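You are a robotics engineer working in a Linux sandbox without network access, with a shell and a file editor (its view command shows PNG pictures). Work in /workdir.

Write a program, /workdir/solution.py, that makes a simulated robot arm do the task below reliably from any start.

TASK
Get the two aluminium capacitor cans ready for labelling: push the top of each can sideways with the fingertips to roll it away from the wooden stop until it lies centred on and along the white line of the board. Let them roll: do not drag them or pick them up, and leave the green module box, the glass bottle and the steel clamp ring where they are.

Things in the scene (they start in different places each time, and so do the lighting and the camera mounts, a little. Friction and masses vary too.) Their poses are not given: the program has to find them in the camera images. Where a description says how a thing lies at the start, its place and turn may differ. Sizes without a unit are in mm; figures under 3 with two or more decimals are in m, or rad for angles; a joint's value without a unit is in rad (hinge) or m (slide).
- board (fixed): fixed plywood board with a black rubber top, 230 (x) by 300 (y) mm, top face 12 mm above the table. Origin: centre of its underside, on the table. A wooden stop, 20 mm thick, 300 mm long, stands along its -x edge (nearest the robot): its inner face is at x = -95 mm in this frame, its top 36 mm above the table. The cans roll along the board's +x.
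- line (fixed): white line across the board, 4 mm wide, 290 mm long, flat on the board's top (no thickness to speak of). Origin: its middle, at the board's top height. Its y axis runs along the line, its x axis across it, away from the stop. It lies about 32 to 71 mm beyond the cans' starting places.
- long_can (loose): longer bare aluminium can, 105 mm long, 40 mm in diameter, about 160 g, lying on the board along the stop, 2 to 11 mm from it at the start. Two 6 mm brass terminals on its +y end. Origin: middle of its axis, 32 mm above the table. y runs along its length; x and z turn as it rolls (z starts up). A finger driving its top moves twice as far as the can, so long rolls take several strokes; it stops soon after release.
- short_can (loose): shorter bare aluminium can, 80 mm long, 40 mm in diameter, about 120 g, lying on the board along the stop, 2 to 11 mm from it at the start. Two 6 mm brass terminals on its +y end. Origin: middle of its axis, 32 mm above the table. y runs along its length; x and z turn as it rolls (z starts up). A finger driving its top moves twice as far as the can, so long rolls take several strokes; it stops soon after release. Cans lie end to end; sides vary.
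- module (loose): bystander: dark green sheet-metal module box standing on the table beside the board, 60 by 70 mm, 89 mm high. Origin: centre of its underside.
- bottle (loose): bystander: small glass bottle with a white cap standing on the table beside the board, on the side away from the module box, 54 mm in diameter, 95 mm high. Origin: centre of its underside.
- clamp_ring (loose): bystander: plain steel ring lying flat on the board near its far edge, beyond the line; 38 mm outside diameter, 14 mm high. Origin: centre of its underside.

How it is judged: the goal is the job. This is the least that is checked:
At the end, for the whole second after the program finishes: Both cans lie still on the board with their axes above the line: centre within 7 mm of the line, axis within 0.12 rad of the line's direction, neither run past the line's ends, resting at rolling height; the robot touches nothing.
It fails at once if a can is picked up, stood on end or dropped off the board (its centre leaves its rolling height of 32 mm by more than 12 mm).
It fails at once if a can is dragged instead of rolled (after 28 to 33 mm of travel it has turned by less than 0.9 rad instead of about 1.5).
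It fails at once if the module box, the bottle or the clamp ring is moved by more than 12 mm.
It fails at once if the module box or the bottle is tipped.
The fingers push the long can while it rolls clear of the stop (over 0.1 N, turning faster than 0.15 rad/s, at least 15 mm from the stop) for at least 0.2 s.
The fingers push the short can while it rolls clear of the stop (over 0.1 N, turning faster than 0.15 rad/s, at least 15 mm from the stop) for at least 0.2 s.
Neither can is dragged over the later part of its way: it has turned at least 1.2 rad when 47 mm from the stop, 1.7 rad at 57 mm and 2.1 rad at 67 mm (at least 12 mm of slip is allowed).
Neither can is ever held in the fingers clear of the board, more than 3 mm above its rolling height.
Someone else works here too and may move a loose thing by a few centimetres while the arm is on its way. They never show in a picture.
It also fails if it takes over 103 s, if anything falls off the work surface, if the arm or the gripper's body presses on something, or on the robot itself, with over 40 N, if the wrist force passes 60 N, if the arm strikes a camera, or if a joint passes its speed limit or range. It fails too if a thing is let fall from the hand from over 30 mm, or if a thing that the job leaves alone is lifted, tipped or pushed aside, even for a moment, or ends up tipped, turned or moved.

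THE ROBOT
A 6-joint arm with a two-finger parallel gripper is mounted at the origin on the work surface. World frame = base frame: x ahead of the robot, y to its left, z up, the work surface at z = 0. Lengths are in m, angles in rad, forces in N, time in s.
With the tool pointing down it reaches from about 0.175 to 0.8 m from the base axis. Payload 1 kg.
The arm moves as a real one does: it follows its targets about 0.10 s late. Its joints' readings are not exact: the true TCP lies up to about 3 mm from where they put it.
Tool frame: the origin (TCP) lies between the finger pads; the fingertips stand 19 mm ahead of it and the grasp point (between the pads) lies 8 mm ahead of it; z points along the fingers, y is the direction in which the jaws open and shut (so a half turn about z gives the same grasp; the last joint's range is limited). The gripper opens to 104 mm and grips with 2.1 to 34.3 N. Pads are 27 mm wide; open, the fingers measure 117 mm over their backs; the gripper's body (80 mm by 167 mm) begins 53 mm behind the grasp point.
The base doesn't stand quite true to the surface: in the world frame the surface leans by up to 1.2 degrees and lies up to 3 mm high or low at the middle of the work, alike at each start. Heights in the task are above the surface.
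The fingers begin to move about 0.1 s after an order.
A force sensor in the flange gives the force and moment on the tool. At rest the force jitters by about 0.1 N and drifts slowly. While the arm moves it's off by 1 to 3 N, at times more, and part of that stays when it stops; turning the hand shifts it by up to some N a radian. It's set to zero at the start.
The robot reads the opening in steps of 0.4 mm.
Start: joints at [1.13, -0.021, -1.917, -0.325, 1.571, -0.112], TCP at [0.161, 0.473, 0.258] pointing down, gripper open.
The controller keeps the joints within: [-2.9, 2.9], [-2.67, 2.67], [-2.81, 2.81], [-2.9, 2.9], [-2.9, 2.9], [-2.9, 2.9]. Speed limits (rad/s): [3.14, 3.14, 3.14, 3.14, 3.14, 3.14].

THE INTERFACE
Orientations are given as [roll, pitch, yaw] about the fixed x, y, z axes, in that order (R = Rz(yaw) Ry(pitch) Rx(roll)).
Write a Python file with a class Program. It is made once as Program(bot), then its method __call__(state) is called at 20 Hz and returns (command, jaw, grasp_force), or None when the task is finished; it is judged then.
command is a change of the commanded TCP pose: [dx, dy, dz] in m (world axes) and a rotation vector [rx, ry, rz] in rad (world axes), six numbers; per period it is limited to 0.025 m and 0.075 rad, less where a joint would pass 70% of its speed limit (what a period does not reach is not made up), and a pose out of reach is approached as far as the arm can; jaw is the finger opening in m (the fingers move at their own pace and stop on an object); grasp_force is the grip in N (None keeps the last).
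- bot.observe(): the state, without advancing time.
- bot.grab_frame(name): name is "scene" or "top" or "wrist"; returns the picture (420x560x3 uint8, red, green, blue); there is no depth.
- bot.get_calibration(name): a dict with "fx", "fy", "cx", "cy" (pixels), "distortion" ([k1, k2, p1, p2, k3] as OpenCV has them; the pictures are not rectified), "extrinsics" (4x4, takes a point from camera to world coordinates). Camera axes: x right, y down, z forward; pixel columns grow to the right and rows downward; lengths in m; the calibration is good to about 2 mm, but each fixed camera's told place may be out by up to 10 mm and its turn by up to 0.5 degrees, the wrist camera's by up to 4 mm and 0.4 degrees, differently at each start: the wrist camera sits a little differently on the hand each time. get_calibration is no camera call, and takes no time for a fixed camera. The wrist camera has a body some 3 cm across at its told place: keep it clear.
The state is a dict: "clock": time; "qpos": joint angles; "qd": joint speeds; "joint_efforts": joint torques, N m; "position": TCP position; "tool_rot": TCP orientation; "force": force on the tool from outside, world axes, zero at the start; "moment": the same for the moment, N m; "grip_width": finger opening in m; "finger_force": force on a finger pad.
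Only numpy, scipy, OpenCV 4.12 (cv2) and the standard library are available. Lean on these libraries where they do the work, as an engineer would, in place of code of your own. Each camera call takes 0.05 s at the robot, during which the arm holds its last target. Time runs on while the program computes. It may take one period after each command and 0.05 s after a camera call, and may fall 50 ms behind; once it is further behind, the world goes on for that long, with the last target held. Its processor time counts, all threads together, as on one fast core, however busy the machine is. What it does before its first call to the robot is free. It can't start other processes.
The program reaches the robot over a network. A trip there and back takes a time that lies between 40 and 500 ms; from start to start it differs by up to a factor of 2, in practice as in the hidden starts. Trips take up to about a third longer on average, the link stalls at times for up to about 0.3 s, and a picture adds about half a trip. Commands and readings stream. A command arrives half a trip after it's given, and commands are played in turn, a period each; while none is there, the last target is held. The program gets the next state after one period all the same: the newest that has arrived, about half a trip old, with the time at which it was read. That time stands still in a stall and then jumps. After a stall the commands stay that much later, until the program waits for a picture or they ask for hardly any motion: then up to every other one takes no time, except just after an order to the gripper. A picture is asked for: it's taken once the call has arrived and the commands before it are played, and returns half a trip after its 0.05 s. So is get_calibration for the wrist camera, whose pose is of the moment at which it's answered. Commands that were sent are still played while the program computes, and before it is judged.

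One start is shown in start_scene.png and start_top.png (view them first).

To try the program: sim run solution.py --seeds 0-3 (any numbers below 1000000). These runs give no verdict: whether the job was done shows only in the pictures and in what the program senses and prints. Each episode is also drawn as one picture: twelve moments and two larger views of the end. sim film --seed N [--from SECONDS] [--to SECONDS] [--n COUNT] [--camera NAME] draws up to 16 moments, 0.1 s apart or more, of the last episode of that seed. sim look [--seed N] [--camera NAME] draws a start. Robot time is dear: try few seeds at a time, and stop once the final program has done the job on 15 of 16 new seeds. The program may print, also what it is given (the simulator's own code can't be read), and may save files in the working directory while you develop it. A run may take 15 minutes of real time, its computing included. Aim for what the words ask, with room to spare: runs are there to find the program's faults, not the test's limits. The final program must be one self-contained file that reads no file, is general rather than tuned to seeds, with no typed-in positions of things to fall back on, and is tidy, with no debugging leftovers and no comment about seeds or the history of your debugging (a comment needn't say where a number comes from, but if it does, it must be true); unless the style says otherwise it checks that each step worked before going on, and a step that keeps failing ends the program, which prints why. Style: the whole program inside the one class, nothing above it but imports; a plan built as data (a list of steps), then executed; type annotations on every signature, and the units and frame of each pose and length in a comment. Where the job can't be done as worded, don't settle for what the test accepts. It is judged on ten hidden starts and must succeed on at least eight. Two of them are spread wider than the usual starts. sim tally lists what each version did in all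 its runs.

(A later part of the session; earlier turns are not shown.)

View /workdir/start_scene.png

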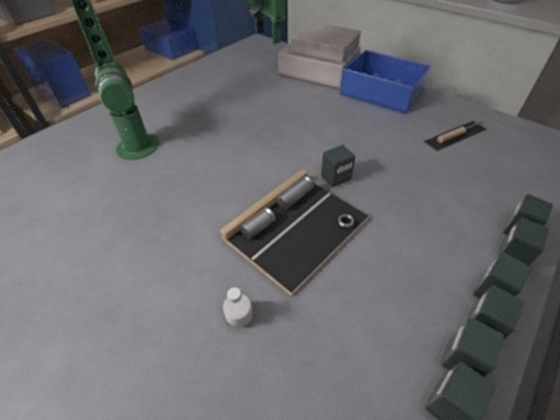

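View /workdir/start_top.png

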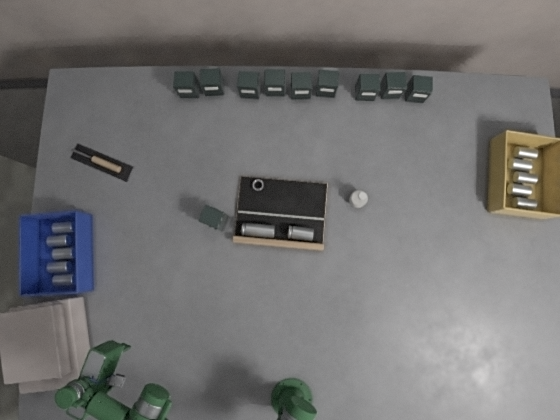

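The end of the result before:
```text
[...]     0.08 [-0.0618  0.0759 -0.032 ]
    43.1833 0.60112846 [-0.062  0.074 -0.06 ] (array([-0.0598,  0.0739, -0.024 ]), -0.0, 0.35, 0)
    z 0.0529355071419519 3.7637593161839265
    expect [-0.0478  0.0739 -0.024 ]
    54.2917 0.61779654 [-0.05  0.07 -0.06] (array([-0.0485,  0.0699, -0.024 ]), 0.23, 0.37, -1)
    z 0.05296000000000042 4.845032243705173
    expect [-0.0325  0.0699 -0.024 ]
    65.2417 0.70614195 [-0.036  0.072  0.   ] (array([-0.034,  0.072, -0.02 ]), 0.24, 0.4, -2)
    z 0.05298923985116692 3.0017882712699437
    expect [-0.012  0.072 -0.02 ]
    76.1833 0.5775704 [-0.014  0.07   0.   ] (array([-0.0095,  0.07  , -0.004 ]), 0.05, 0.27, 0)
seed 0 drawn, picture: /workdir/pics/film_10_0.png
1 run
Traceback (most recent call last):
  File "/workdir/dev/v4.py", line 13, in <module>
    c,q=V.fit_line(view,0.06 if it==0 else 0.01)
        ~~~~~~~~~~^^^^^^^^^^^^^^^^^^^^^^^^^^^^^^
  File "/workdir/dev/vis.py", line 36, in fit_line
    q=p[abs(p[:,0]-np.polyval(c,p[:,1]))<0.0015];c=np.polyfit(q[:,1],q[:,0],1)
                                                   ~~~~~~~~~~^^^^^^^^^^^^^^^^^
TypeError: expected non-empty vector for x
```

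```bash
cd /workdir; cat > dev/plot.py <<'E'
import numpy as np,cv2
def plot(series,W=1700,H=220):
    ims=[]
    for name,t,ys in series:
        im=np.full((H,W,3),255,np.uint8);ys=[np.asarray(y) for y in ys];t=np.asarray(t)
        lo=min(y.min() for y in ys);hi=max(y.max() for y in ys)+1e-9
        for k in range(5):
            v=lo+(hi-lo)*k/4;r=int(H-10-(H-20)*k/4);cv2.line(im,(0,r),(W,r),(220,220,220));cv2.putText(im,'%.2f'%v,(0,r),0,0.4,(0,0,0))
        for x in range(int(t[0])+1,int(t[-1])+1,max(1,int((t[-1]-t[0])/30))):
            c=int((x-t[0])/(t[-1]-t[0])*(W-1));cv2.line(im,(c,0),(c,H),(235,235,235));cv2.putText(im,str(x),(c,H-1),0,0.35,(0,0,0))
        for y,c in zip(ys,[(0,0,255),(0,150,0),(255,0,0),(0,0,0)]):
            cv2.polylines(im,[np.c_[(t-t[0])/(t[-1]-t[0])*(W-1),H-10-(y-lo)/(hi-lo)*(H-20)].astype(np.int32)],False,c,1,cv2.LINE_AA)
        cv2.putText(im,name,(60,14),0,0.5,(0,0,0));ims.append(im)
    return np.vstack(ims)
E
cat > dev/v6.py <<'E'
import sys;sys.path.insert(0,'dev')
from plot import *
import pickle,glob
d=pickle.load(open(glob.glob('data/p2_*')[0],'rb'));Fi=np.linalg.inv(d['frame'])
t=np.array([s['clock'] for s,_,_ in d['log']]);P=np.array([s['position'] for s,_,_ in d['log']])@Fi[:3,:3].T+Fi[:3,3];C=np.array([p for _,p,_ in d['log']])@Fi[:3,:3].T+Fi[:3,3]
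F=np.array([s['force'] for s,_,_ in d['log']])@Fi[:3,:3].T
S=[]
for a,b in((7,41),(44,77)):
    m=(t>a)&(t<b)
    S+=[('z',t[m],[np.minimum(P[m,2],.065)*1e3,np.minimum(C[m,2],.065)*1e3]),('x',t[m],[P[m,0]*1e3,C[m,0]*1e3]),('F',t[m],F[m].T)]
cv2.imwrite('dev/o.png',plot(S))
E
python3 dev/v6.py
```

View /workdir/dev/o.png

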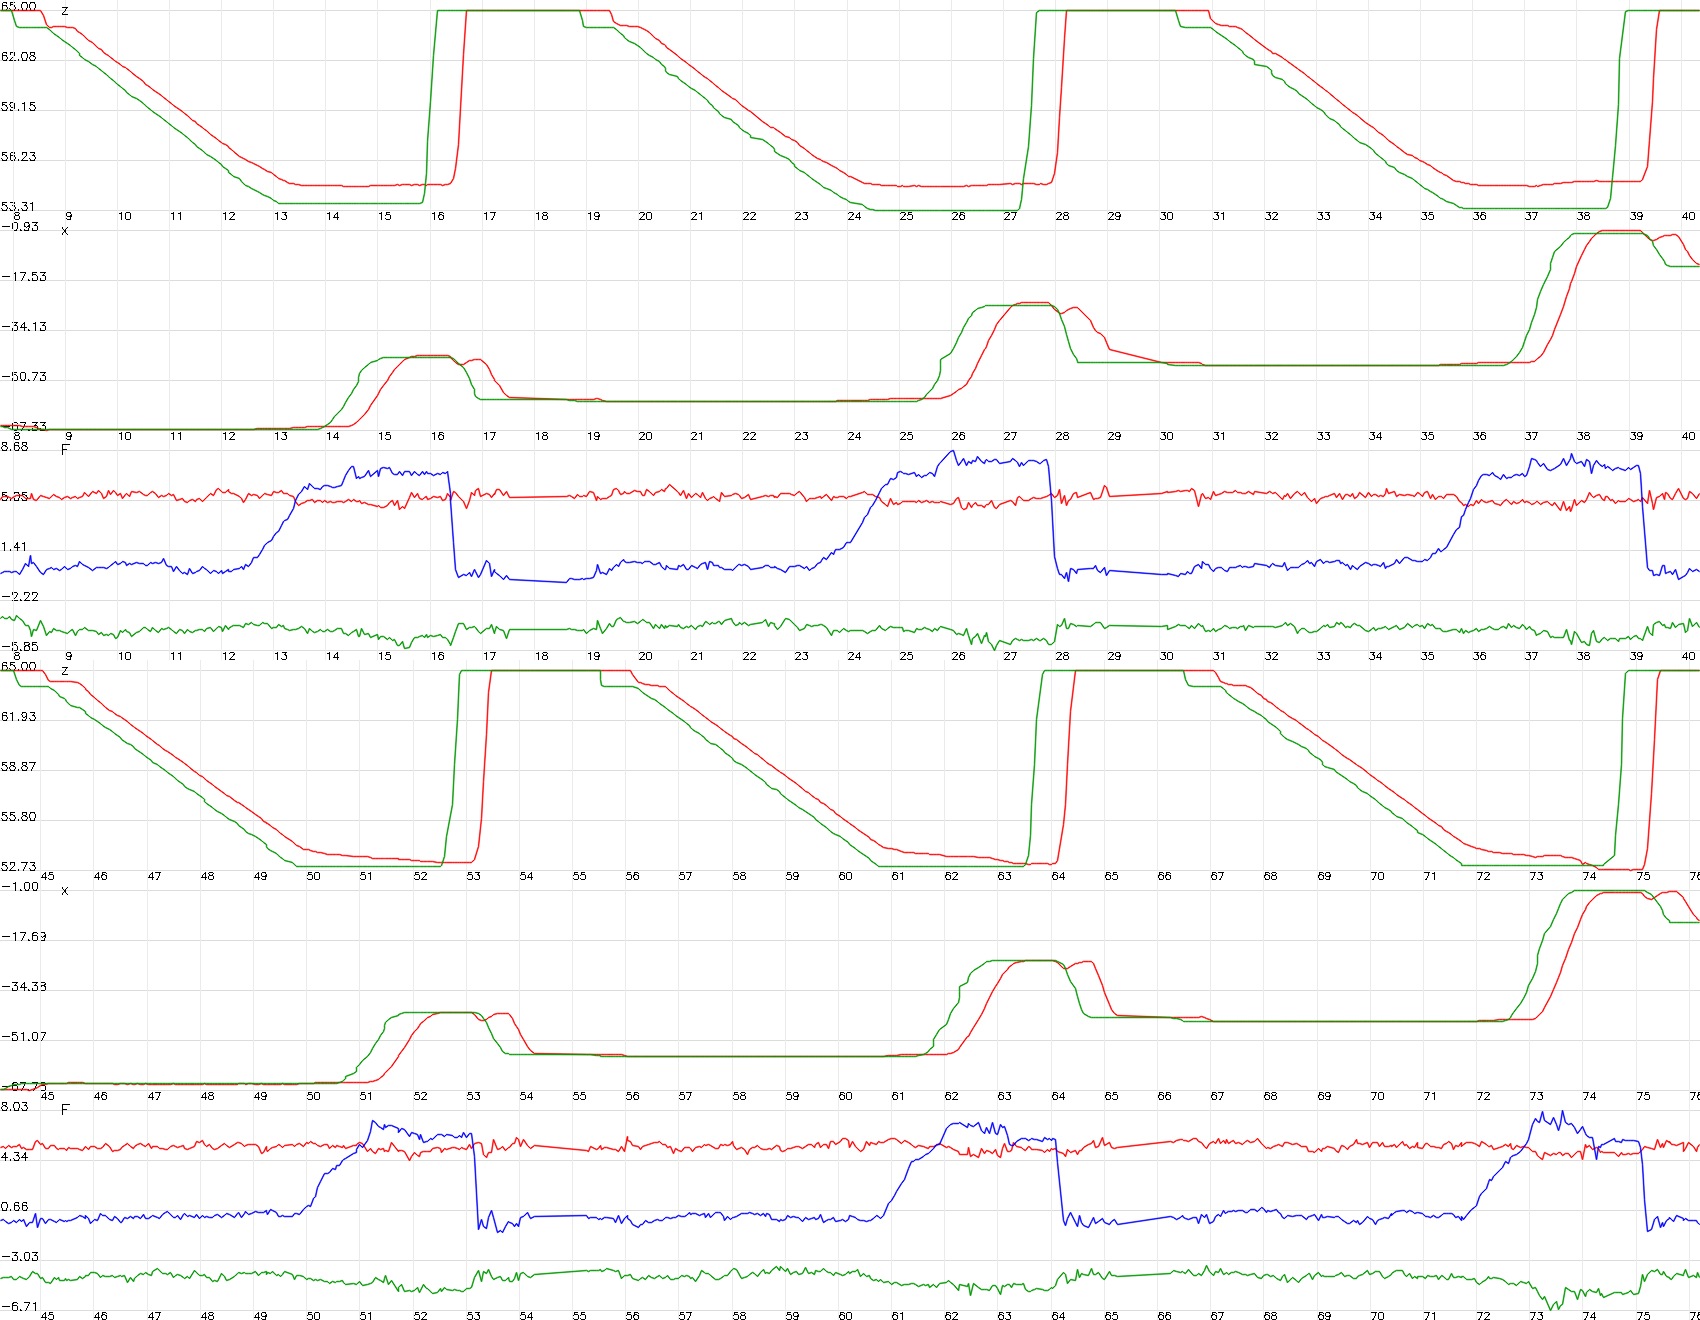

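```bash
cd /workdir; cat > solution.py <<'E'
from collections.abc import Generator
from itertools import permutations
from typing import Any

import cv2
import numpy as np
from scipy.spatial.transform import Rotation


class Program:
    """Rolls two cans on to the white line with short strokes of the closed fingertips.

    The top camera finds the board, the wrist camera the line and the cans. In a stroke the flat
    of the fingertips is pressed on a can's top and moved twice as far as the can is to roll.
    The can is measured afresh before every stroke.

    Units are m, rad, N and s throughout. Frames:
      world: the robot's base frame.
      line:  origin at the line's middle on the board's top, x away from the stop, y along the
             line, z up. Until the line is found, the board's centre stands in for its middle.
    A can's pose is [x, y, yaw] of the middle of its axis in the line frame; yaw 0 is along the line.
    """

    # Something that takes robot time: it yields one command a period and returns None if it
    # worked, else the reason why not.
    Action = Generator[np.ndarray, None, str | None]

    PERIOD = 0.05                   # s

    # Sizes of the things and of the hand, m.
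    BOARD_TOP = 0.012               # above the table
    RUBBER_SIZE = (0.210, 0.300)    # the dark area: across and along the line
    STOP_WIDTH = 0.020
    STOP_HEIGHT = 0.024             # above the board's top
    LINE_LENGTH = 0.290
    CAN_RADIUS = 0.020
    CAN_LENGTH = {"long": 0.105, "short": 0.080}
    TIP_AHEAD = 0.019               # fingertips ahead of the TCP

    # TCP places, m, line frame.
    SURVEY_AT = (-0.075, 0.0, 0.180)            # the wrist camera sees the whole line from here
    ON_CAN_Z = 2 * CAN_RADIUS + TIP_AHEAD       # fingertips just on a can, going by the pictures
    HEIGHT_DOUBT = 0.010            # how far the real height may lie from ON_CAN_Z
    HOVER = 0.013                   # clearance over a can between strokes

    # Strokes.
    MAX_ROLL = 0.016                # m of can travel; keeps the contact on the fingertips' flat
    STROKE_SPEED = 0.028            # m/s, mean speed of the fingers
    CREEP_SPEED = 0.006             # m/s while feeling for a can
    CREEP_LEAD = 0.0035             # m the command may run ahead of the last reading meanwhile
    PRESS_STEP = 0.0008             # m by which the press is deepened or eased
    TOUCH_FORCE = 2.0               # N
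    PRESS_FORCE = (2.5, 12.0)       # N, range in which a stroke may begin
    FORCE_LIMIT = 22.0              # N, a stroke is broken off above this
    GRIP_FORCE = 5.0                # N, holds the empty jaws shut

    # When to stop.
    AIM = 0.002                     # m off the line at which a can is left alone
    ACCEPT = 0.004                  # m off the line that the last check allows
    ACCEPT_YAW = 0.10               # rad
    MIN_MATCH = 0.3                 # least outline score (of 1) that counts as found
    MAX_STROKES = 9                 # in one go at a can
    MAX_FAILURES = 3                # of one step
    DEADLINE = 93.0                 # s, no stroke is begun later

    def __init__(self, bot: Any) -> None:
        self.bot = bot
        self.state: dict[str, Any] = {}
        self.target = np.eye(4)                     # commanded TCP pose, world frame
        self.frame = np.eye(4)                      # pose of the line frame in the world frame
        self.wrist: dict[str, Any] = {}             # the wrist camera's calibration
        self.mount = np.eye(4)                      # its pose in the tool frame
        self.stop_x = 0.0                           # m, a place on the stop's top, line frame
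        self.cans: dict[str, np.ndarray] = {}       # latest pose of each can
        self.press_z: dict[str, float] = {}         # m, TCP height that presses it, line frame
        self.commands = self._execute(self._plan())

    def __call__(self, state: dict[str, Any]) -> tuple[np.ndarray, float, float] | None:
        self.state = state
        command = next(self.commands, None)
        return None if command is None else (command, 0.0, self.GRIP_FORCE)

    # ---------------------------------------------------------------- plan

    def _plan(self) -> list[dict[str, Any]]:
        """The job as a list of steps; a step that fails sends the run back to its 'redo' step."""
        rolls = [{"name": f"roll {can} can", "do": self._roll, "args": (can,), "redo": "find cans"}
                 for can in self.CAN_LENGTH]
        return [
            {"name": "find board", "do": self._find_board, "args": (), "redo": "find board"},
            {"name": "find line", "do": self._find_line, "args": (), "redo": "find line"},
            {"name": "find cans", "do": self._find_cans, "args": (), "redo": "find cans"},
            *rolls,
            {"name": "check", "do": self._check, "args": (), "redo": rolls[0]["name"]},
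        ]

    def _execute(self, plan: list[dict[str, Any]]) -> Action:
        """Runs the steps in turn. Each one ends with the fingers clear, whether it worked or not."""
        self.target = self._tool_pose(self.state)
        names = [step["name"] for step in plan]
        failures = dict.fromkeys(names, 0)
        index = 0
        while index < len(plan):
            step = plan[index]
            problem = yield from step["do"](*step["args"])
            if problem is None:
                index += 1
                continue
            failures[step["name"]] += 1
            if failures[step["name"]] >= self.MAX_FAILURES or self.state["clock"] > self.DEADLINE:
                print(f"Giving up at '{step['name']}': {problem}")
                yield from self._wait(0.5)
                return problem
            print(f"'{step['name']}' failed, trying again: {problem}")
            index = names.index(step["redo"])
        print("Done: " + "; ".join(self._describe(can) for can in self.cans))
        return None

    # ---------------------------------------------------------------- steps

    def _find_board(self) -> Action:
        """Finds the dark rubber in the top picture and puts the line frame at the board's centre."""
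        yield from self._wait(self.PERIOD)
        self.frame = np.eye(4)
        view = dict(self.bot.get_calibration("top"))
        value = self.bot.grab_frame("top").max(axis=2).astype(np.float32)
        xs, ys = np.arange(0.1, 1.0, 0.005), np.arange(-0.6, 0.6, 0.005)    # m, world: the reach
        flat = self._flatten(view, value, xs, ys, self.BOARD_TOP)
        dark = np.clip((0.62 - flat / np.median(flat)) / 0.1, -1, 1) * (flat > 0)
        score, yaw = self._match(dark, 0.005, self.RUBBER_SIZE, 0.025, np.arange(-1.2, 1.21, 0.05))
        row, col = np.unravel_index(score.argmax(), score.shape)
        if score[row, col] < self.MIN_MATCH:
            return "no board in the top picture"
        rubber = self._pose(np.array([xs[col], ys[row], self.BOARD_TOP]), yaw[row, col])
        self.frame = rubber @ self._pose(np.array([-self.STOP_WIDTH / 2, 0, 0]), 0.0)
        return None

    def _find_line(self) -> Action:
        """Moves the line frame on to the line, whose known length gives the board's height."""
        yield from self._move(np.array(self.SURVEY_AT), 0.22, 0.5)
        yield from self._settle()
        self.wrist = dict(self.bot.get_calibration("wrist"))
        self.target = self._tool_pose(self.bot.observe())
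        self.mount = np.linalg.inv(self.target) @ self.wrist["extrinsics"]
        view = self._snap()

        points = self._line_points(view, 0.075)
        if len(points) < 100:
            return "no white line in the wrist picture"
        slopes = np.arange(-0.25, 0.25, 0.005)
        bins = np.arange(-0.08, 0.08, 0.002)        # m, x at which the line crosses y = 0
        votes = np.array([np.histogram(points[:, 0] - s * points[:, 1], bins)[0] for s in slopes])
        i, j = np.unravel_index(votes.argmax(), votes.shape)
        self.frame = self.frame @ self._pose(np.array([bins[j] + 0.001, 0, 0]), -np.arctan(slopes[i]))

        points = self._line_points(view, 0.004)
        run = max(np.split(points, np.nonzero(np.diff(points[:, 1]) > 0.003)[0] + 1), key=len)
        if len(run) < 100:
            return "the white line is too broken to measure"
        slope, offset = np.polyfit(run[:, 1], run[:, 0], 1)
        middle = np.array([offset, 0.0, 0.0])       # m, line frame
        scale = self.LINE_LENGTH / np.ptp(run[:, 1])
        if abs(scale - 1) < 0.04:                   # else something hides a part of the line
            y = (run[0, 1] + run[-1, 1]) / 2
            eye = self._eye(view)
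            middle = eye + scale * (np.array([offset + slope * y, y, 0.0]) - eye)
        self.frame = self.frame @ self._pose(middle, -np.arctan(slope))

        xs, ys = np.arange(-0.18, -0.03, 0.001), np.arange(-0.14, 0.14, 0.002)     # m, line frame
        wood = self._flatten(view, view["wood"], xs, ys, self.STOP_HEIGHT).mean(axis=0) > 0.5
        if not wood.any():
            return "no wooden stop beside the line"
        self.stop_x = float(np.median(xs[wood]))
        return None

    def _find_cans(self) -> Action:
        """Measures both cans from above the board."""
        yield from self._move(np.array(self.SURVEY_AT), 0.12, self.PERIOD)
        view = yield from self._look()
        maps = {can: self._can_scores(view, can) for can in self.CAN_LENGTH}
        apart = sum(self.CAN_LENGTH.values()) / 2 - 0.010       # m, least distance along the line
        choices = []
        for first, second in permutations(maps):
            one = self._best(maps[first], np.ones(len(maps[first]), bool))
            other = self._best(maps[second], abs(maps[second][:, 2] - one[2]) > apart)
            choices.append((one[0] + other[0], {first: one, second: other}))
        found = choices[int(np.argmax([total for total, _ in choices]))][1]
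        for can, match in found.items():
            if match[0] < self.MIN_MATCH:
                return f"the {can} can is not to be seen on the board"
            self.cans[can] = self._refine_can(view, can, match[1:])
        return None

    def _roll(self, can: str) -> Action:
        """Looks and strokes in turn until the can lies on the line."""
        if abs(self.cans[can][0]) < self.AIM and can in self.press_z:
            return None
        for _ in range(self.MAX_STROKES):
            if self.state["clock"] > self.DEADLINE:
                return "out of time"
            hover_z = self.press_z.get(can, self.ON_CAN_Z + self.HEIGHT_DOUBT / 2) + self.HOVER
            start, _ = self._next_stroke(can)
            yield from self._move(np.append(start, hover_z), 0.12, 0.5)
            view = yield from self._look()
            scores = self._can_scores(view, can)
            match = self._best(scores, abs(scores[:, 2] - self.cans[can][1]) < 0.045)
            if match[0] < self.MIN_MATCH:
                return "it is no longer under the hand"
            self.cans[can] = self._refine_can(view, can, match[1:])
            if abs(self.cans[can][0]) < self.AIM:
                return None
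            problem = yield from self._stroke(can)
            if problem:
                return problem
        return f"after {self.MAX_STROKES} strokes the {self._describe(can)}"

    def _check(self) -> Action:
        """Looks from above whether both cans lie on and along the line."""
        problem = yield from self._find_cans()
        if problem:
            return problem
        for can, (x, y, yaw) in self.cans.items():
            if abs(x) > self.ACCEPT or abs(yaw) > self.ACCEPT_YAW:
                return self._describe(can)
            if abs(y) + self.CAN_LENGTH[can] / 2 > self.LINE_LENGTH / 2 + self.ACCEPT:
                return f"the {can} can juts out past the line's end"
        return None

    def _describe(self, can: str) -> str:
        x, _, yaw = self.cans[can]
        return f"{can} can lies {x * 1000:+.1f} mm from the line, turned by {yaw:+.3f} rad"

    # ---------------------------------------------------------------- strokes

    def _next_stroke(self, can: str) -> tuple[np.ndarray, np.ndarray]:
        """Where the TCP starts and how far the can is to roll: both [x, y] in m, line frame.

        The contact travels back along the fingertips as far as the can rolls, so they start
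        half that distance behind the can's top.
        """
        x, y, yaw = self.cans[can]
        distance = -x / np.cos(yaw)
        strokes = max(1, np.ceil(abs(distance) / self.MAX_ROLL))
        roll = distance / strokes * np.array([np.cos(yaw), np.sin(yaw)])
        return np.array([x, y]) - roll / 2, roll

    def _stroke(self, can: str) -> Action:
        """Presses on the can's top, drives it sideways and lifts off."""
        start, roll = self._next_stroke(can)
        unloaded = self.state["force"].copy()       # N, world frame
        problem = yield from self._press(can, start, unloaded)
        if problem is None:
            end = np.append(start + 2 * roll, self.press_z[can])
            for command in self._move(end, self.STROKE_SPEED, 0.6):
                yield command
                if np.linalg.norm(self.state["force"] - unloaded) > self.FORCE_LIMIT:
                    problem = "something blocks the stroke"
                    break
            yield from self._wait(0.25)
            self.cans[can] = self.cans[can] + np.append(roll, 0.0)
        yield from self._move(self._commanded() + [0, 0, self.HOVER], 0.02, 0.5)
        return problem

    def _press(self, can: str, start: np.ndarray, unloaded: np.ndarray) -> Action:
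        """Sets the fingertips on the can at start ([x, y] in m, line frame) with a light force."""
        if can not in self.press_z:
            problem = yield from self._feel_for(can, start)
            if problem:
                return problem
        yield from self._move(np.append(start, max(self._commanded()[2], self.press_z[can])), 0.05, 0.0)
        height = self.press_z[can]                  # m, line frame
        for _ in range(4):
            yield from self._move(np.append(start, height), 0.02, 0.2)
            yield from self._settle()
            force = self.state["force"][2] - unloaded[2]
            if self.PRESS_FORCE[0] < force < self.PRESS_FORCE[1]:
                self.press_z[can] = height
                return None
            height += self.PRESS_STEP if force > self.PRESS_FORCE[0] else -self.PRESS_STEP
        del self.press_z[can]
        return f"the fingertips press on it with {force:.1f} N"

    def _feel_for(self, can: str, start: np.ndarray) -> Action:
        """Creeps down at start ([x, y] in m, line frame) and notes the height of the can's top."""
        yield from self._move(np.append(start, self.ON_CAN_Z + self.HEIGHT_DOUBT * 0.7), 0.03, 0.4)
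        yield from self._settle()
        unloaded = self.state["force"][2]           # N, upward
        began, felt = self.state["clock"], 0
        while felt < 2:
            height = self._to_line(self.state["position"])[2]       # m, line frame
            if height < self.ON_CAN_Z - self.HEIGHT_DOUBT or self.state["clock"] > began + 8:
                return "the fingertips did not meet it"
            felt = felt + 1 if self.state["force"][2] - unloaded > self.TOUCH_FORCE else 0
            room = self._commanded()[2] - (height - self.CREEP_LEAD)
            drop = np.clip(room, 0, self.CREEP_SPEED * self.PERIOD)
            yield self._command(self._pose(np.array([0, 0, -drop]), 0.0) @ self.target)
        self.press_z[can] = height - self.PRESS_STEP
        return None

    # ---------------------------------------------------------------- motion

    def _command(self, pose: np.ndarray) -> np.ndarray:
        """The command that takes the commanded TCP pose to pose (4x4, world frame)."""
        turn = Rotation.from_matrix(pose[:3, :3] @ self.target[:3, :3].T).as_rotvec()
        shift = pose[:3, 3] - self.target[:3, 3]
        self.target = pose
        return np.concatenate([shift, turn])

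    def _move(self, place: np.ndarray, speed: float, least_time: float) -> Action:
        """Moves the TCP smoothly to place (m, line frame) at a mean speed (m/s), taking at least
        least_time (s). The hand ends pointing down with the jaws' direction along the line."""
        start = self.target
        goal = self.frame @ self._pose(place, 0.0) @ np.diag([1.0, -1.0, -1.0, 1.0])
        shift = goal[:3, 3] - start[:3, 3]
        turn = Rotation.from_matrix(goal[:3, :3] @ start[:3, :3].T).as_rotvec()
        duration = max(least_time, np.linalg.norm(shift) / speed, np.linalg.norm(turn) / 0.6)
        for u in np.linspace(0, 1, int(np.ceil(duration / self.PERIOD)) + 1)[1:]:
            share = (1 - np.cos(np.pi * u)) / 2
            pose = np.eye(4)
            pose[:3, :3] = Rotation.from_rotvec(share * turn).as_matrix() @ start[:3, :3]
            pose[:3, 3] = start[:3, 3] + share * shift
            yield self._command(pose)

    def _wait(self, duration: float) -> Action:
        """Holds the target for duration (s)."""
        for _ in range(round(duration / self.PERIOD)):
            yield np.zeros(6)

    def _settle(self) -> Action:
        """Holds the target until fresh readings show that the arm has got there and stopped."""
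        yield from self._wait(0.3)
        calm = 0
        for _ in range(round(2.0 / self.PERIOD)):
            before = self.state
            yield np.zeros(6)
            elapsed = self.state["clock"] - before["clock"]
            if elapsed > 0:
                speed = np.linalg.norm(self.state["position"] - before["position"]) / elapsed
                near = np.linalg.norm(self.state["position"] - self.target[:3, 3]) < 0.005
                calm = calm + 1 if near and speed < 0.003 else 0
            if calm >= 2:
                return

    def _commanded(self) -> np.ndarray:
        """The commanded TCP place, m, line frame."""
        return self._to_line(self.target[:3, 3])

    def _to_line(self, point: np.ndarray) -> np.ndarray:
        """A point (m) taken from the world frame to the line frame."""
        return self.frame[:3, :3].T @ (point - self.frame[:3, 3])

    @staticmethod
    def _pose(place: np.ndarray, yaw: float) -> np.ndarray:
        """The 4x4 pose at place (m) turned by yaw (rad) about z, in the frame these are given in."""
        pose = np.eye(4)
        pose[:3, :3] = Rotation.from_euler("z", yaw).as_matrix()
        pose[:3, 3] = place
        return pose

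    @staticmethod
    def _tool_pose(state: dict[str, Any]) -> np.ndarray:
        """The TCP pose that a state reports: 4x4, world frame."""
        pose = np.eye(4)
        pose[:3, :3] = Rotation.from_euler("xyz", state["tool_rot"]).as_matrix()
        pose[:3, 3] = state["position"]
        return pose

    # ---------------------------------------------------------------- pictures

    def _look(self) -> Generator[np.ndarray, None, dict[str, Any]]:
        """A wrist view taken at rest, with the layers that the search for cans needs."""
        for _ in range(3):
            yield from self._wait(0.3)
            view = self._snap()
            if abs(self.state["qd"]).max() < 0.02:
                break
        self._mark_cans(view)
        return view

    def _snap(self) -> dict[str, Any]:
        """A wrist view: the calibration at this moment, and layers the size of the picture."""
        colour = self.bot.grab_frame("wrist").astype(np.float32) + 1
        self.state = self.bot.observe()
        view = dict(self.wrist, extrinsics=self._tool_pose(self.state) @ self.mount)
        view["grey"] = colour.mean(axis=2)
        xs, ys = np.arange(-0.04, 0.07, 0.004), np.arange(-0.13, 0.13, 0.004)      # m, line frame
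        board = self._flatten(view, colour, xs, ys, 0.0).reshape(-1, 3)
        board = board[board.min(axis=1) > 0]
        rubber = np.percentile(board, 35, axis=0) if len(board) else np.ones(3)
        view["rubber"] = float(rubber.mean())
        red, green, blue = cv2.split(cv2.blur(colour, (3, 3)) * (rubber.mean() / rubber))
        view["hand"] = ((green > 1.25 * red + 3) & (green > 1.15 * blue + 3)).astype(np.float32)
        view["wood"] = (red > 1.22 * blue + 5).astype(np.float32)
        return view

    def _mark_cans(self, view: dict[str, Any]) -> None:
        """Adds two layers: 'clear' is 1 where only rubber or a can may show, and there 'metal'
        runs from -1 (rubber) to 1 (can). Also shifts the view so that its line lies at x = 0,
        which takes the camera's own error out of a can's distance from the line."""
        points = self._line_points(view, 0.004)
        if len(points) > 30:
            shift = self.frame[:3, 0] * np.median(points[:, 0])     # m, world frame
            view["extrinsics"] = self._pose(-shift, 0.0) @ view["extrinsics"]
        clear = np.zeros(view["grey"].shape, np.float32)
        far = self.stop_x + self.RUBBER_SIZE[0]     # m, line frame
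        cv2.fillPoly(clear, [self._strip(view, (self.stop_x, self.STOP_HEIGHT), (far, 0.0), 0.148)], 1)
        cv2.fillPoly(clear, [self._strip(view, (-0.003, 0.0), (0.003, 0.0), 0.150)], 0)
        clear *= 1 - cv2.dilate(view["hand"], np.ones((9, 9), np.uint8))
        clear *= 1 - cv2.dilate(view["wood"], np.ones((3, 3), np.uint8))
        view["clear"] = clear
        view["metal"] = np.clip((np.log(view["grey"] / view["rubber"]) - 0.35) / 0.35, -1, 1) * clear

    def _line_points(self, view: dict[str, Any], reach: float) -> np.ndarray:
        """Middles of a thin bright band on dark ground within reach (m) of x = 0: rows of
        [x, y] in m, line frame, in order of y."""
        step, flank = 0.0005, 8     # m, and steps from the band's middle to the ground beside it
        xs = np.arange(-reach - flank * step, reach + flank * step, step)
        ys = np.arange(-0.19, 0.19, step)
        grey = cv2.blur(self._flatten(view, view["grey"], xs, ys, 0.0), (3, 1))
        left, right = grey[:, :-2 * flank], grey[:, 2 * flank:]
        ground = np.maximum(left, right)
        usable = (np.minimum(left, right) > 0) & (ground < 2.5 * view["rubber"])
        contrast = grey[:, flank:-flank] / (ground + 1) * usable
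        rows = np.nonzero(contrast.max(axis=1) > 1.5)[0]
        first = contrast[rows].argmax(axis=1)
        cols = first[:, None] + np.arange(2 * flank + 1)
        band = grey[rows[:, None], cols]
        weight = np.maximum(band - (band.max(axis=1) + ground[rows, first])[:, None] / 2, 0)
        return np.column_stack([(weight * xs[cols]).sum(axis=1) / weight.sum(axis=1), ys[rows]])

    def _can_scores(self, view: dict[str, Any], can: str) -> np.ndarray:
        """Rows of [score, x, y, yaw] (m and rad, line frame): how well the can's outline fits."""
        step = 0.002                # m
        xs, ys = np.arange(self.stop_x, 0.10, step), np.arange(-0.16, 0.16, step)
        metal = self._flatten(view, view["metal"], xs, ys, self.CAN_RADIUS)
        size = (2 * self.CAN_RADIUS, self.CAN_LENGTH[can])
        score, yaw = self._match(metal, step, size, 0.010, np.arange(-0.48, 0.49, 0.06))
        return np.stack([score, *np.meshgrid(xs, ys), yaw], axis=-1).reshape(-1, 4)

    @staticmethod
    def _best(scores: np.ndarray, allowed: np.ndarray) -> np.ndarray:
        """The allowed row of scores that scores highest."""
        return scores[np.where(allowed, scores[:, 0], -np.inf).argmax()]

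    @staticmethod
    def _match(layer: np.ndarray, step: float, size: tuple[float, float], border: float,
               yaws: np.ndarray) -> tuple[np.ndarray, np.ndarray]:
        """For each cell of layer (step m wide), the best score and yaw (rad) of a rectangle of
        size (m) that is 1 inside and -1 in a border (m) around it."""
        half = int((np.hypot(*size) / 2 + border) / step) + 1
        x, y = np.meshgrid(*[np.arange(-half, half + 1) * step] * 2)
        scores = []
        for yaw in yaws:
            beyond = np.maximum(abs(x * np.cos(yaw) + y * np.sin(yaw)) - size[0] / 2,
                                abs(y * np.cos(yaw) - x * np.sin(yaw)) - size[1] / 2) - step / 2
            inside, around = beyond < 0, (beyond >= 0) & (beyond < border)
            kernel = ((inside / inside.sum() - around / around.sum()) / 2).astype(np.float32)
            scores.append(cv2.filter2D(layer, -1, kernel, borderType=cv2.BORDER_CONSTANT))
        return np.max(scores, axis=0), yaws[np.argmax(scores, axis=0)]

    def _refine_can(self, view: dict[str, Any], can: str, pose: np.ndarray) -> np.ndarray:
        """Improves a can's rough pose by laying its two long edges on the picture's edges."""
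        axes = self._pose(np.append(pose[:2], self.CAN_RADIUS), pose[2])
        across, axis, up, centre = axes[:3].T       # line frame; centre in m
        eye = self._eye(view) - centre
        bearing = np.arctan2(eye @ across, eye @ up)
        graze = np.arccos(self.CAN_RADIUS / np.hypot(eye @ across, eye @ up))

        step, half = 0.00025, 50                    # m, and steps to either side of an edge
        length = self.CAN_LENGTH[can]
        along = np.arange(0.006 - length / 2, length / 2 - 0.015, 0.001)   # m, short of the groove
        shifts, turns = np.meshgrid(np.arange(-0.006, 0.0061, step), np.arange(-0.12, 0.121, 0.004))
        offsets = shifts[..., None] - turns[..., None] * along             # m, across the can
        score = np.zeros(shifts.shape)
        for angle in (bearing - graze, bearing + graze):
            outward = np.sin(angle) * across + np.cos(angle) * up
            corner = centre + along[0] * axis + (self.CAN_RADIUS - half * step) * outward
            strip = (corner, step * outward, 0.001 * axis, (2 * half + 1, len(along)))
            grey = np.log(self._sample(view, view["grey"], *strip) + 10)
            clear = self._sample(view, view["clear"], *strip)
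            fall = np.clip(grey[:, :-4] - grey[:, 4:], -0.1, 0.4) * clear[:, :-4] * clear[:, 4:]
            fall = cv2.blur(fall, (3, 1))
            cols = np.round(half - 2 + np.sin(angle) * offsets / step).astype(int)
            score += fall[np.arange(len(along)), np.clip(cols, 0, fall.shape[1] - 1)].mean(axis=-1)
        best = np.unravel_index(cv2.blur(score, (3, 3)).argmax(), score.shape)
        if score[best] < 0.08:                      # both edges hidden: the rough pose stands
            return pose
        return pose + np.append(shifts[best] * across[:2], turns[best])

    def _eye(self, view: dict[str, Any]) -> np.ndarray:
        """The camera's place, m, line frame."""
        return self._to_line(view["extrinsics"][:3, 3])

    def _camera(self, view: dict[str, Any]) -> tuple[np.ndarray, np.ndarray]:
        """A view's camera matrix (pixels) and the 4x4 that takes line-frame points (m) into it."""
        matrix = np.array([[view["fx"], 0, view["cx"]], [0, view["fy"], view["cy"]], [0, 0, 1]])
        return matrix, np.linalg.inv(view["extrinsics"]) @ self.frame

    def _strip(self, view: dict[str, Any], near: tuple[float, float], far: tuple[float, float],
               half_length: float) -> np.ndarray:
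        """Pixel outline of a strip along the line; near and far are (x, z) of its long sides.
        All in m, line frame."""
        ys = np.linspace(-half_length, half_length, 30)
        points = np.array([(near[0], y, near[1]) for y in ys] + [(far[0], -y, far[1]) for y in ys])
        matrix, into = self._camera(view)
        pixels, _ = cv2.projectPoints(points, cv2.Rodrigues(into[:3, :3])[0], into[:3, 3], matrix,
                                      np.asarray(view["distortion"]))
        return np.round(pixels).astype(np.int32)

    def _flatten(self, view: dict[str, Any], layer: np.ndarray, xs: np.ndarray, ys: np.ndarray,
                 z: float) -> np.ndarray:
        """Layer as seen on a level grid with columns xs and rows ys at height z (m, line frame)."""
        return self._sample(view, layer, np.array([xs[0], ys[0], z]), np.array([xs[1] - xs[0], 0, 0]),
                            np.array([0, ys[1] - ys[0], 0]), (len(xs), len(ys)))

    def _sample(self, view: dict[str, Any], layer: np.ndarray, corner: np.ndarray,
                per_col: np.ndarray, per_row: np.ndarray, size: tuple[int, int]) -> np.ndarray:
        """Layer as seen on a flat grid of size (columns, rows), given by its first point and its
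        two steps (m, line frame); 0 outside the picture."""
        matrix, into = self._camera(view)
        grid = into[:3] @ np.vstack([np.column_stack([per_col, per_row, corner]), [0, 0, 1]])
        maps = cv2.initUndistortRectifyMap(matrix, np.asarray(view["distortion"]), np.linalg.inv(grid),
                                           np.eye(3), size, cv2.CV_32FC1)
        return cv2.remap(layer, *maps, cv2.INTER_LINEAR)
E
cat > dev/wrap.py <<'E'

import pickle
_P=Program
class Program(_P):
    def __init__(self,bot):
        self.log=[];self.pics=[];self.ev=[];self.key=None
        outer=self
        class B:
            def observe(s): return bot.observe()
            def get_calibration(s,n): return bot.get_calibration(n)
            def grab_frame(s,n):
                im=bot.grab_frame(n)
                outer.pics.append(dict(name=n,im=im,state=bot.observe(),cal=bot.get_calibration(n) if n!='wrist' else outer.wrist,fits=[]));return im
        super().__init__(B())
    def __call__(self,s):
        r=super().__call__(s);self.log.append((s,self.target[:3,3].copy()))
        if self.key is None and self.pics:self.key=int(self.pics[0]['im'].astype(np.int64).sum()%100000)
        if r is None:
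            print('key',self.key,'frame',self.frame[:3,3].round(4),'yaw %.2f stop %.3f'%(np.arctan2(self.frame[1,0],self.frame[0,0]),self.stop_x),{k:round(float(v),4) for k,v in self.press_z.items()})
            print('\n'.join(self.ev))
            pickle.dump(dict(log=self.log,pics=self.pics,frame=self.frame,mount=self.mount,stop_x=self.stop_x),open('/workdir/data/r_%05d.pkl'%self.key,'wb'))
        return r
    def _best(self,scores,allowed):
        r=_P._best(scores,allowed);self.sc=getattr(self,'sc',{});self.sc[tuple(r[1:])]=r[0];return r
    def _refine_can(self,view,can,pose):
        r=super()._refine_can(view,can,pose);e=self.cans.get(can,r*np.nan)
        self.pics[-1]['fits'].append((can,r,view['extrinsics']))
        self.ev.append('%5.1f %-5s x %6.1f y %6.1f yaw %6.3f | vs expected %5.1f %5.1f | coarse %5.1f sc %.2f'%(self.state['clock'],can,r[0]*1e3,r[1]*1e3,r[2],(r[0]-e[0])*1e3,(r[1]-e[1])*1e3,(pose[0]-r[0])*1e3,self.sc[tuple(pose)]));return r
    def _press(self,can,start,unloaded):
        r=yield from super()._press(can,start,unloaded)
        self.ev[-1]+=' | F %.1f z %.1f'%(self.state['force'][2]-unloaded[2],self._commanded()[2]*1e3);return r
E
cat > dev/run.sh <<'E'
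cd /workdir; cat solution.py dev/wrap.py > dev/logged.py; sim run dev/logged.py --seeds $1
E
cat > dev/t_board.py <<'E'
import sys;sys.path.insert(0,'.')
from solution import *
import pickle,glob,time
for f in sorted(glob.glob('data/start*.pkl')):
    d=pickle.load(open(f,'rb'))
    class B:
        def grab_frame(s,n):return d[n]
        def get_calibration(s,n):return d[n+'_cal']
    p=Program(B());t=time.process_time();list(p._find_board());print(p.frame[:3,3],np.arctan2(p.frame[1,0],p.frame[0,0]),time.process_time()-t)
E
python3 dev/t_board.py && sh dev/run.sh 1-2
```

```text
[0.60544664 0.0379552  0.012     ] -0.29999999999999916 0.21316583599999994
[0.58544664 0.1820448  0.012     ] 0.30000000000000143 0.14183383399999983
[0.5750125  0.03450021 0.012     ] 0.05000000000000115 0.1351788140000001
[ 0.53560627 -0.05657102  0.012     ] -0.3499999999999992 0.13564599
[0.69544664 0.0229552  0.012     ] -0.29999999999999916 0.133508972
[0.59011229 0.05649438 0.012     ] -0.149999999999999 0.17698685199999997
seed 1: ran (45.63 s, 0.18 s of it while the program computed)
  peaks (forces smoothed over 0.04 s; joint_speed as a share of its limit): {'wrist_N': 7.94, 'joint_speed': 0.23}
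  printed:
    Done: long can lies -2.0 mm from the line, turned by +0.000 rad; short can lies -1.0 mm from the line, turned by +0.000 rad
    key 35912 frame [0.5696 0.1731 0.0115] yaw 0.33 stop -0.076 {'long': 0.0511, 'short': 0.0541}
      4.7 long  x  -44.5 y   68.0 yaw  0.004 | vs expected   nan   nan | coarse  -0.0 sc 0.56
      4.7 short x  -44.8 y  -71.9 yaw -0.004 | vs expected   nan   nan | coarse  -1.7 sc 0.47
      7.2 long  x  -44.3 y   65.9 yaw -0.012 | vs expected   0.2  -2.1 | coarse  -2.2 sc 0.47 | F 6.2 z 51.9
     14.8 long  x  -29.7 y   68.0 yaw  0.000 | vs expected  -0.2   2.3 | coarse  -0.8 sc 0.60 | F 6.2 z 51.1
     19.8 long  x  -15.2 y   60.0 yaw -0.004 | vs expected  -0.4  -8.0 | coarse  -1.3 sc 0.49 | F 4.6 z 51.1
     24.3 long  x   -1.3 y   65.8 yaw -0.020 | vs expected  -1.3   5.9 | coarse  -3.2 sc 0.48
     26.1 short x  -45.7 y  -70.0 yaw -0.008 | vs expected  -1.0   1.9 | coarse  -0.8 sc 0.45 | F 6.7 z 54.1
     33.4 short x  -30.7 y  -70.0 yaw -0.008 | vs expected  -0.2   0.1 | coarse   0.2 sc 0.52 | F 2.9 z 54.1
     37.7 short x  -15.7 y  -70.0 yaw -0.008 | vs expected  -0.4   0.1 | coarse   3.2 sc 0.45 | F 2.6 z 54.1
     42.1 short x   -1.2 y  -70.0 yaw -0.012 | vs expected  -1.2   0.1 | coarse  -5.3 sc 0.40
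     44.1 long  x   -2.0 y   68.0 yaw  0.000 | vs expected  -0.7   2.2 | coarse   1.5 sc 0.60
     44.1 short x   -1.0 y  -72.0 yaw  0.000 | vs expected   0.3  -2.0 | coarse   0.5 sc 0.52
seed 2: ran (57.27 s, 0.26 s of it while the program computed)
  peaks (forces smoothed over 0.04 s; joint_speed as a share of its limit): {'wrist_N': 8.65, 'joint_speed': 0.25}
  printed:
    Done: long can lies -1.2 mm from the line, turned by -0.020 rad; short can lies -0.7 mm from the line, turned by +0.012 rad
    key 55705 frame [0.5748 0.0391 0.0131] yaw -0.27 stop -0.086 {'long': 0.0542, 'short': 0.052}
      5.2 long  x  -54.5 y  -70.0 yaw -0.024 | vs expected   nan   nan | coarse  -1.5 sc 0.63
      5.2 short x  -55.0 y   76.0 yaw  0.012 | vs expected   nan   nan | coarse  -1.0 sc 0.68
      7.0 long  x  -54.5 y  -66.1 yaw -0.024 | vs expected  -0.0   3.9 | coarse  -1.5 sc 0.60 | F 6.1 z 54.2
     14.0 long  x  -41.3 y  -66.0 yaw -0.028 | vs expected  -0.4   0.4 | coarse  -0.7 sc 0.65 | F 3.9 z 54.2
     18.2 long  x  -28.7 y  -68.0 yaw -0.028 | vs expected  -1.2  -1.6 | coarse  -1.3 sc 0.72 | F 2.7 z 54.2
     22.5 long  x  -15.3 y  -68.0 yaw -0.028 | vs expected  -0.9   0.4 | coarse  -0.7 sc 0.62 | F 3.3 z 54.2
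     26.8 long  x   -1.8 y  -68.1 yaw -0.036 | vs expected  -1.8   0.3 | coarse  -2.2 sc 0.58
     29.6 short x  -54.7 y   74.0 yaw  0.004 | vs expected   0.3  -2.0 | coarse  -1.3 sc 0.61 | F 6.0 z 52.0
     37.1 short x  -41.7 y   74.0 yaw  0.004 | vs expected  -0.7  -0.1 | coarse  -0.3 sc 0.70 | F 3.1 z 52.0
     41.4 short x  -29.5 y   72.0 yaw  0.024 | vs expected  -1.7  -2.1 | coarse  -0.5 sc 0.78 | F 3.3 z 52.0
     45.7 short x  -14.7 y   72.0 yaw  0.004 | vs expected   0.0  -0.4 | coarse  -1.3 sc 0.66 | F 3.2 z 52.0
     50.0 short x   -2.2 y   72.0 yaw  0.000 | vs expected  -2.2  -0.1 | coarse   0.2 sc 0.56 | F 3.3 z 52.0
     53.8 short x    1.0 y   72.0 yaw  0.000 | vs expected   1.0   0.0 | coarse  -5.0 sc 0.56
     55.8 long  x   -1.2 y  -70.0 yaw -0.020 | vs expected   0.5  -1.9 | coarse  -0.8 sc 0.73
     55.8 short x   -0.7 y   76.0 yaw  0.012 | vs expected  -1.8   4.0 | coarse   0.7 sc 0.73
seed 1 drawn, picture: /workdir/pics/film_12_1.png
seed 2 drawn, picture: /workdir/pics/film_12_2.png
2 run
```

View /workdir/pics/film_12_1.png

```bash
cd /workdir; cat > dev/show.py <<'E'
import sys;sys.path.insert(0,'.');sys.path.insert(0,'dev')
from solution import *
from plot import plot
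import pickle
def tiles(key):
    d=pickle.load(open('data/r_%05d.pkl'%int(key),'rb'));p=Program(None);p.frame=d['frame'];T=[]
    for q in d['pics']:
        if q['name']!='wrist' or not q['fits']:continue
        im=q['im'][...,::-1].copy()
        for can,pose,E in q['fits']:
            view=dict(q['cal'],extrinsics=E);M,into=p._camera(view)
            axes=p._pose(np.append(pose[:2],.02),pose[2]);ac,ax,up,c=axes[:3].T;eye=p._eye(view)-c
            b=np.arctan2(eye@ac,eye@up);g=np.arccos(.02/np.hypot(eye@ac,eye@up));L=p.CAN_LENGTH[can]
            pts=np.array([c+t*ax+.02*(np.sin(a)*ac+np.cos(a)*up) for a in(b-g,b+g) for t in np.linspace(-L/2,L/2,7)])
            for u in cv2.projectPoints(pts,cv2.Rodrigues(into[:3,:3])[0],into[:3,3],M,view['distortion'])[0][:,0]:cv2.circle(im,tuple(int(round(x)) for x in u),1,(0,0,255),-1)
        im=im[90:310];cv2.putText(im,'%s %.1f'%(key,q['state']['clock']),(0,15),0,0.5,(0,255,255));T.append(im)
    return d,T
def sheet(T):
    while len(T)%3:T.append(T[0]*0)
    return np.vstack([np.hstack(T[i:i+3]) for i in range(0,len(T),3)])
if __name__=='__main__':
    d,T=tiles(sys.argv[1]);Fi=np.linalg.inv(d['frame'])
    t=np.array([s['clock'] for s,_ in d['log']]);P=np.array([s['position'] for s,_ in d['log']])@Fi[:3,:3].T+Fi[:3,3];C=np.array([p for _,p in d['log']])@Fi[:3,:3].T+Fi[:3,3]
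    F=np.array([s['force'] for s,_ in d['log']])@Fi[:3,:3].T;m=t>6;F-=F[m][0]
    cv2.imwrite('dev/o.png',np.vstack([sheet(T),plot([('z',t[m],[np.minimum(P[m,2],.07)*1e3,np.minimum(C[m,2],.07)*1e3]),('x',t[m],[P[m,0]*1e3,C[m,0]*1e3]),('F',t[m],F[m].T)],1680)]))
E
python3 dev/show.py 55705
```

View /workdir/dev/o.png

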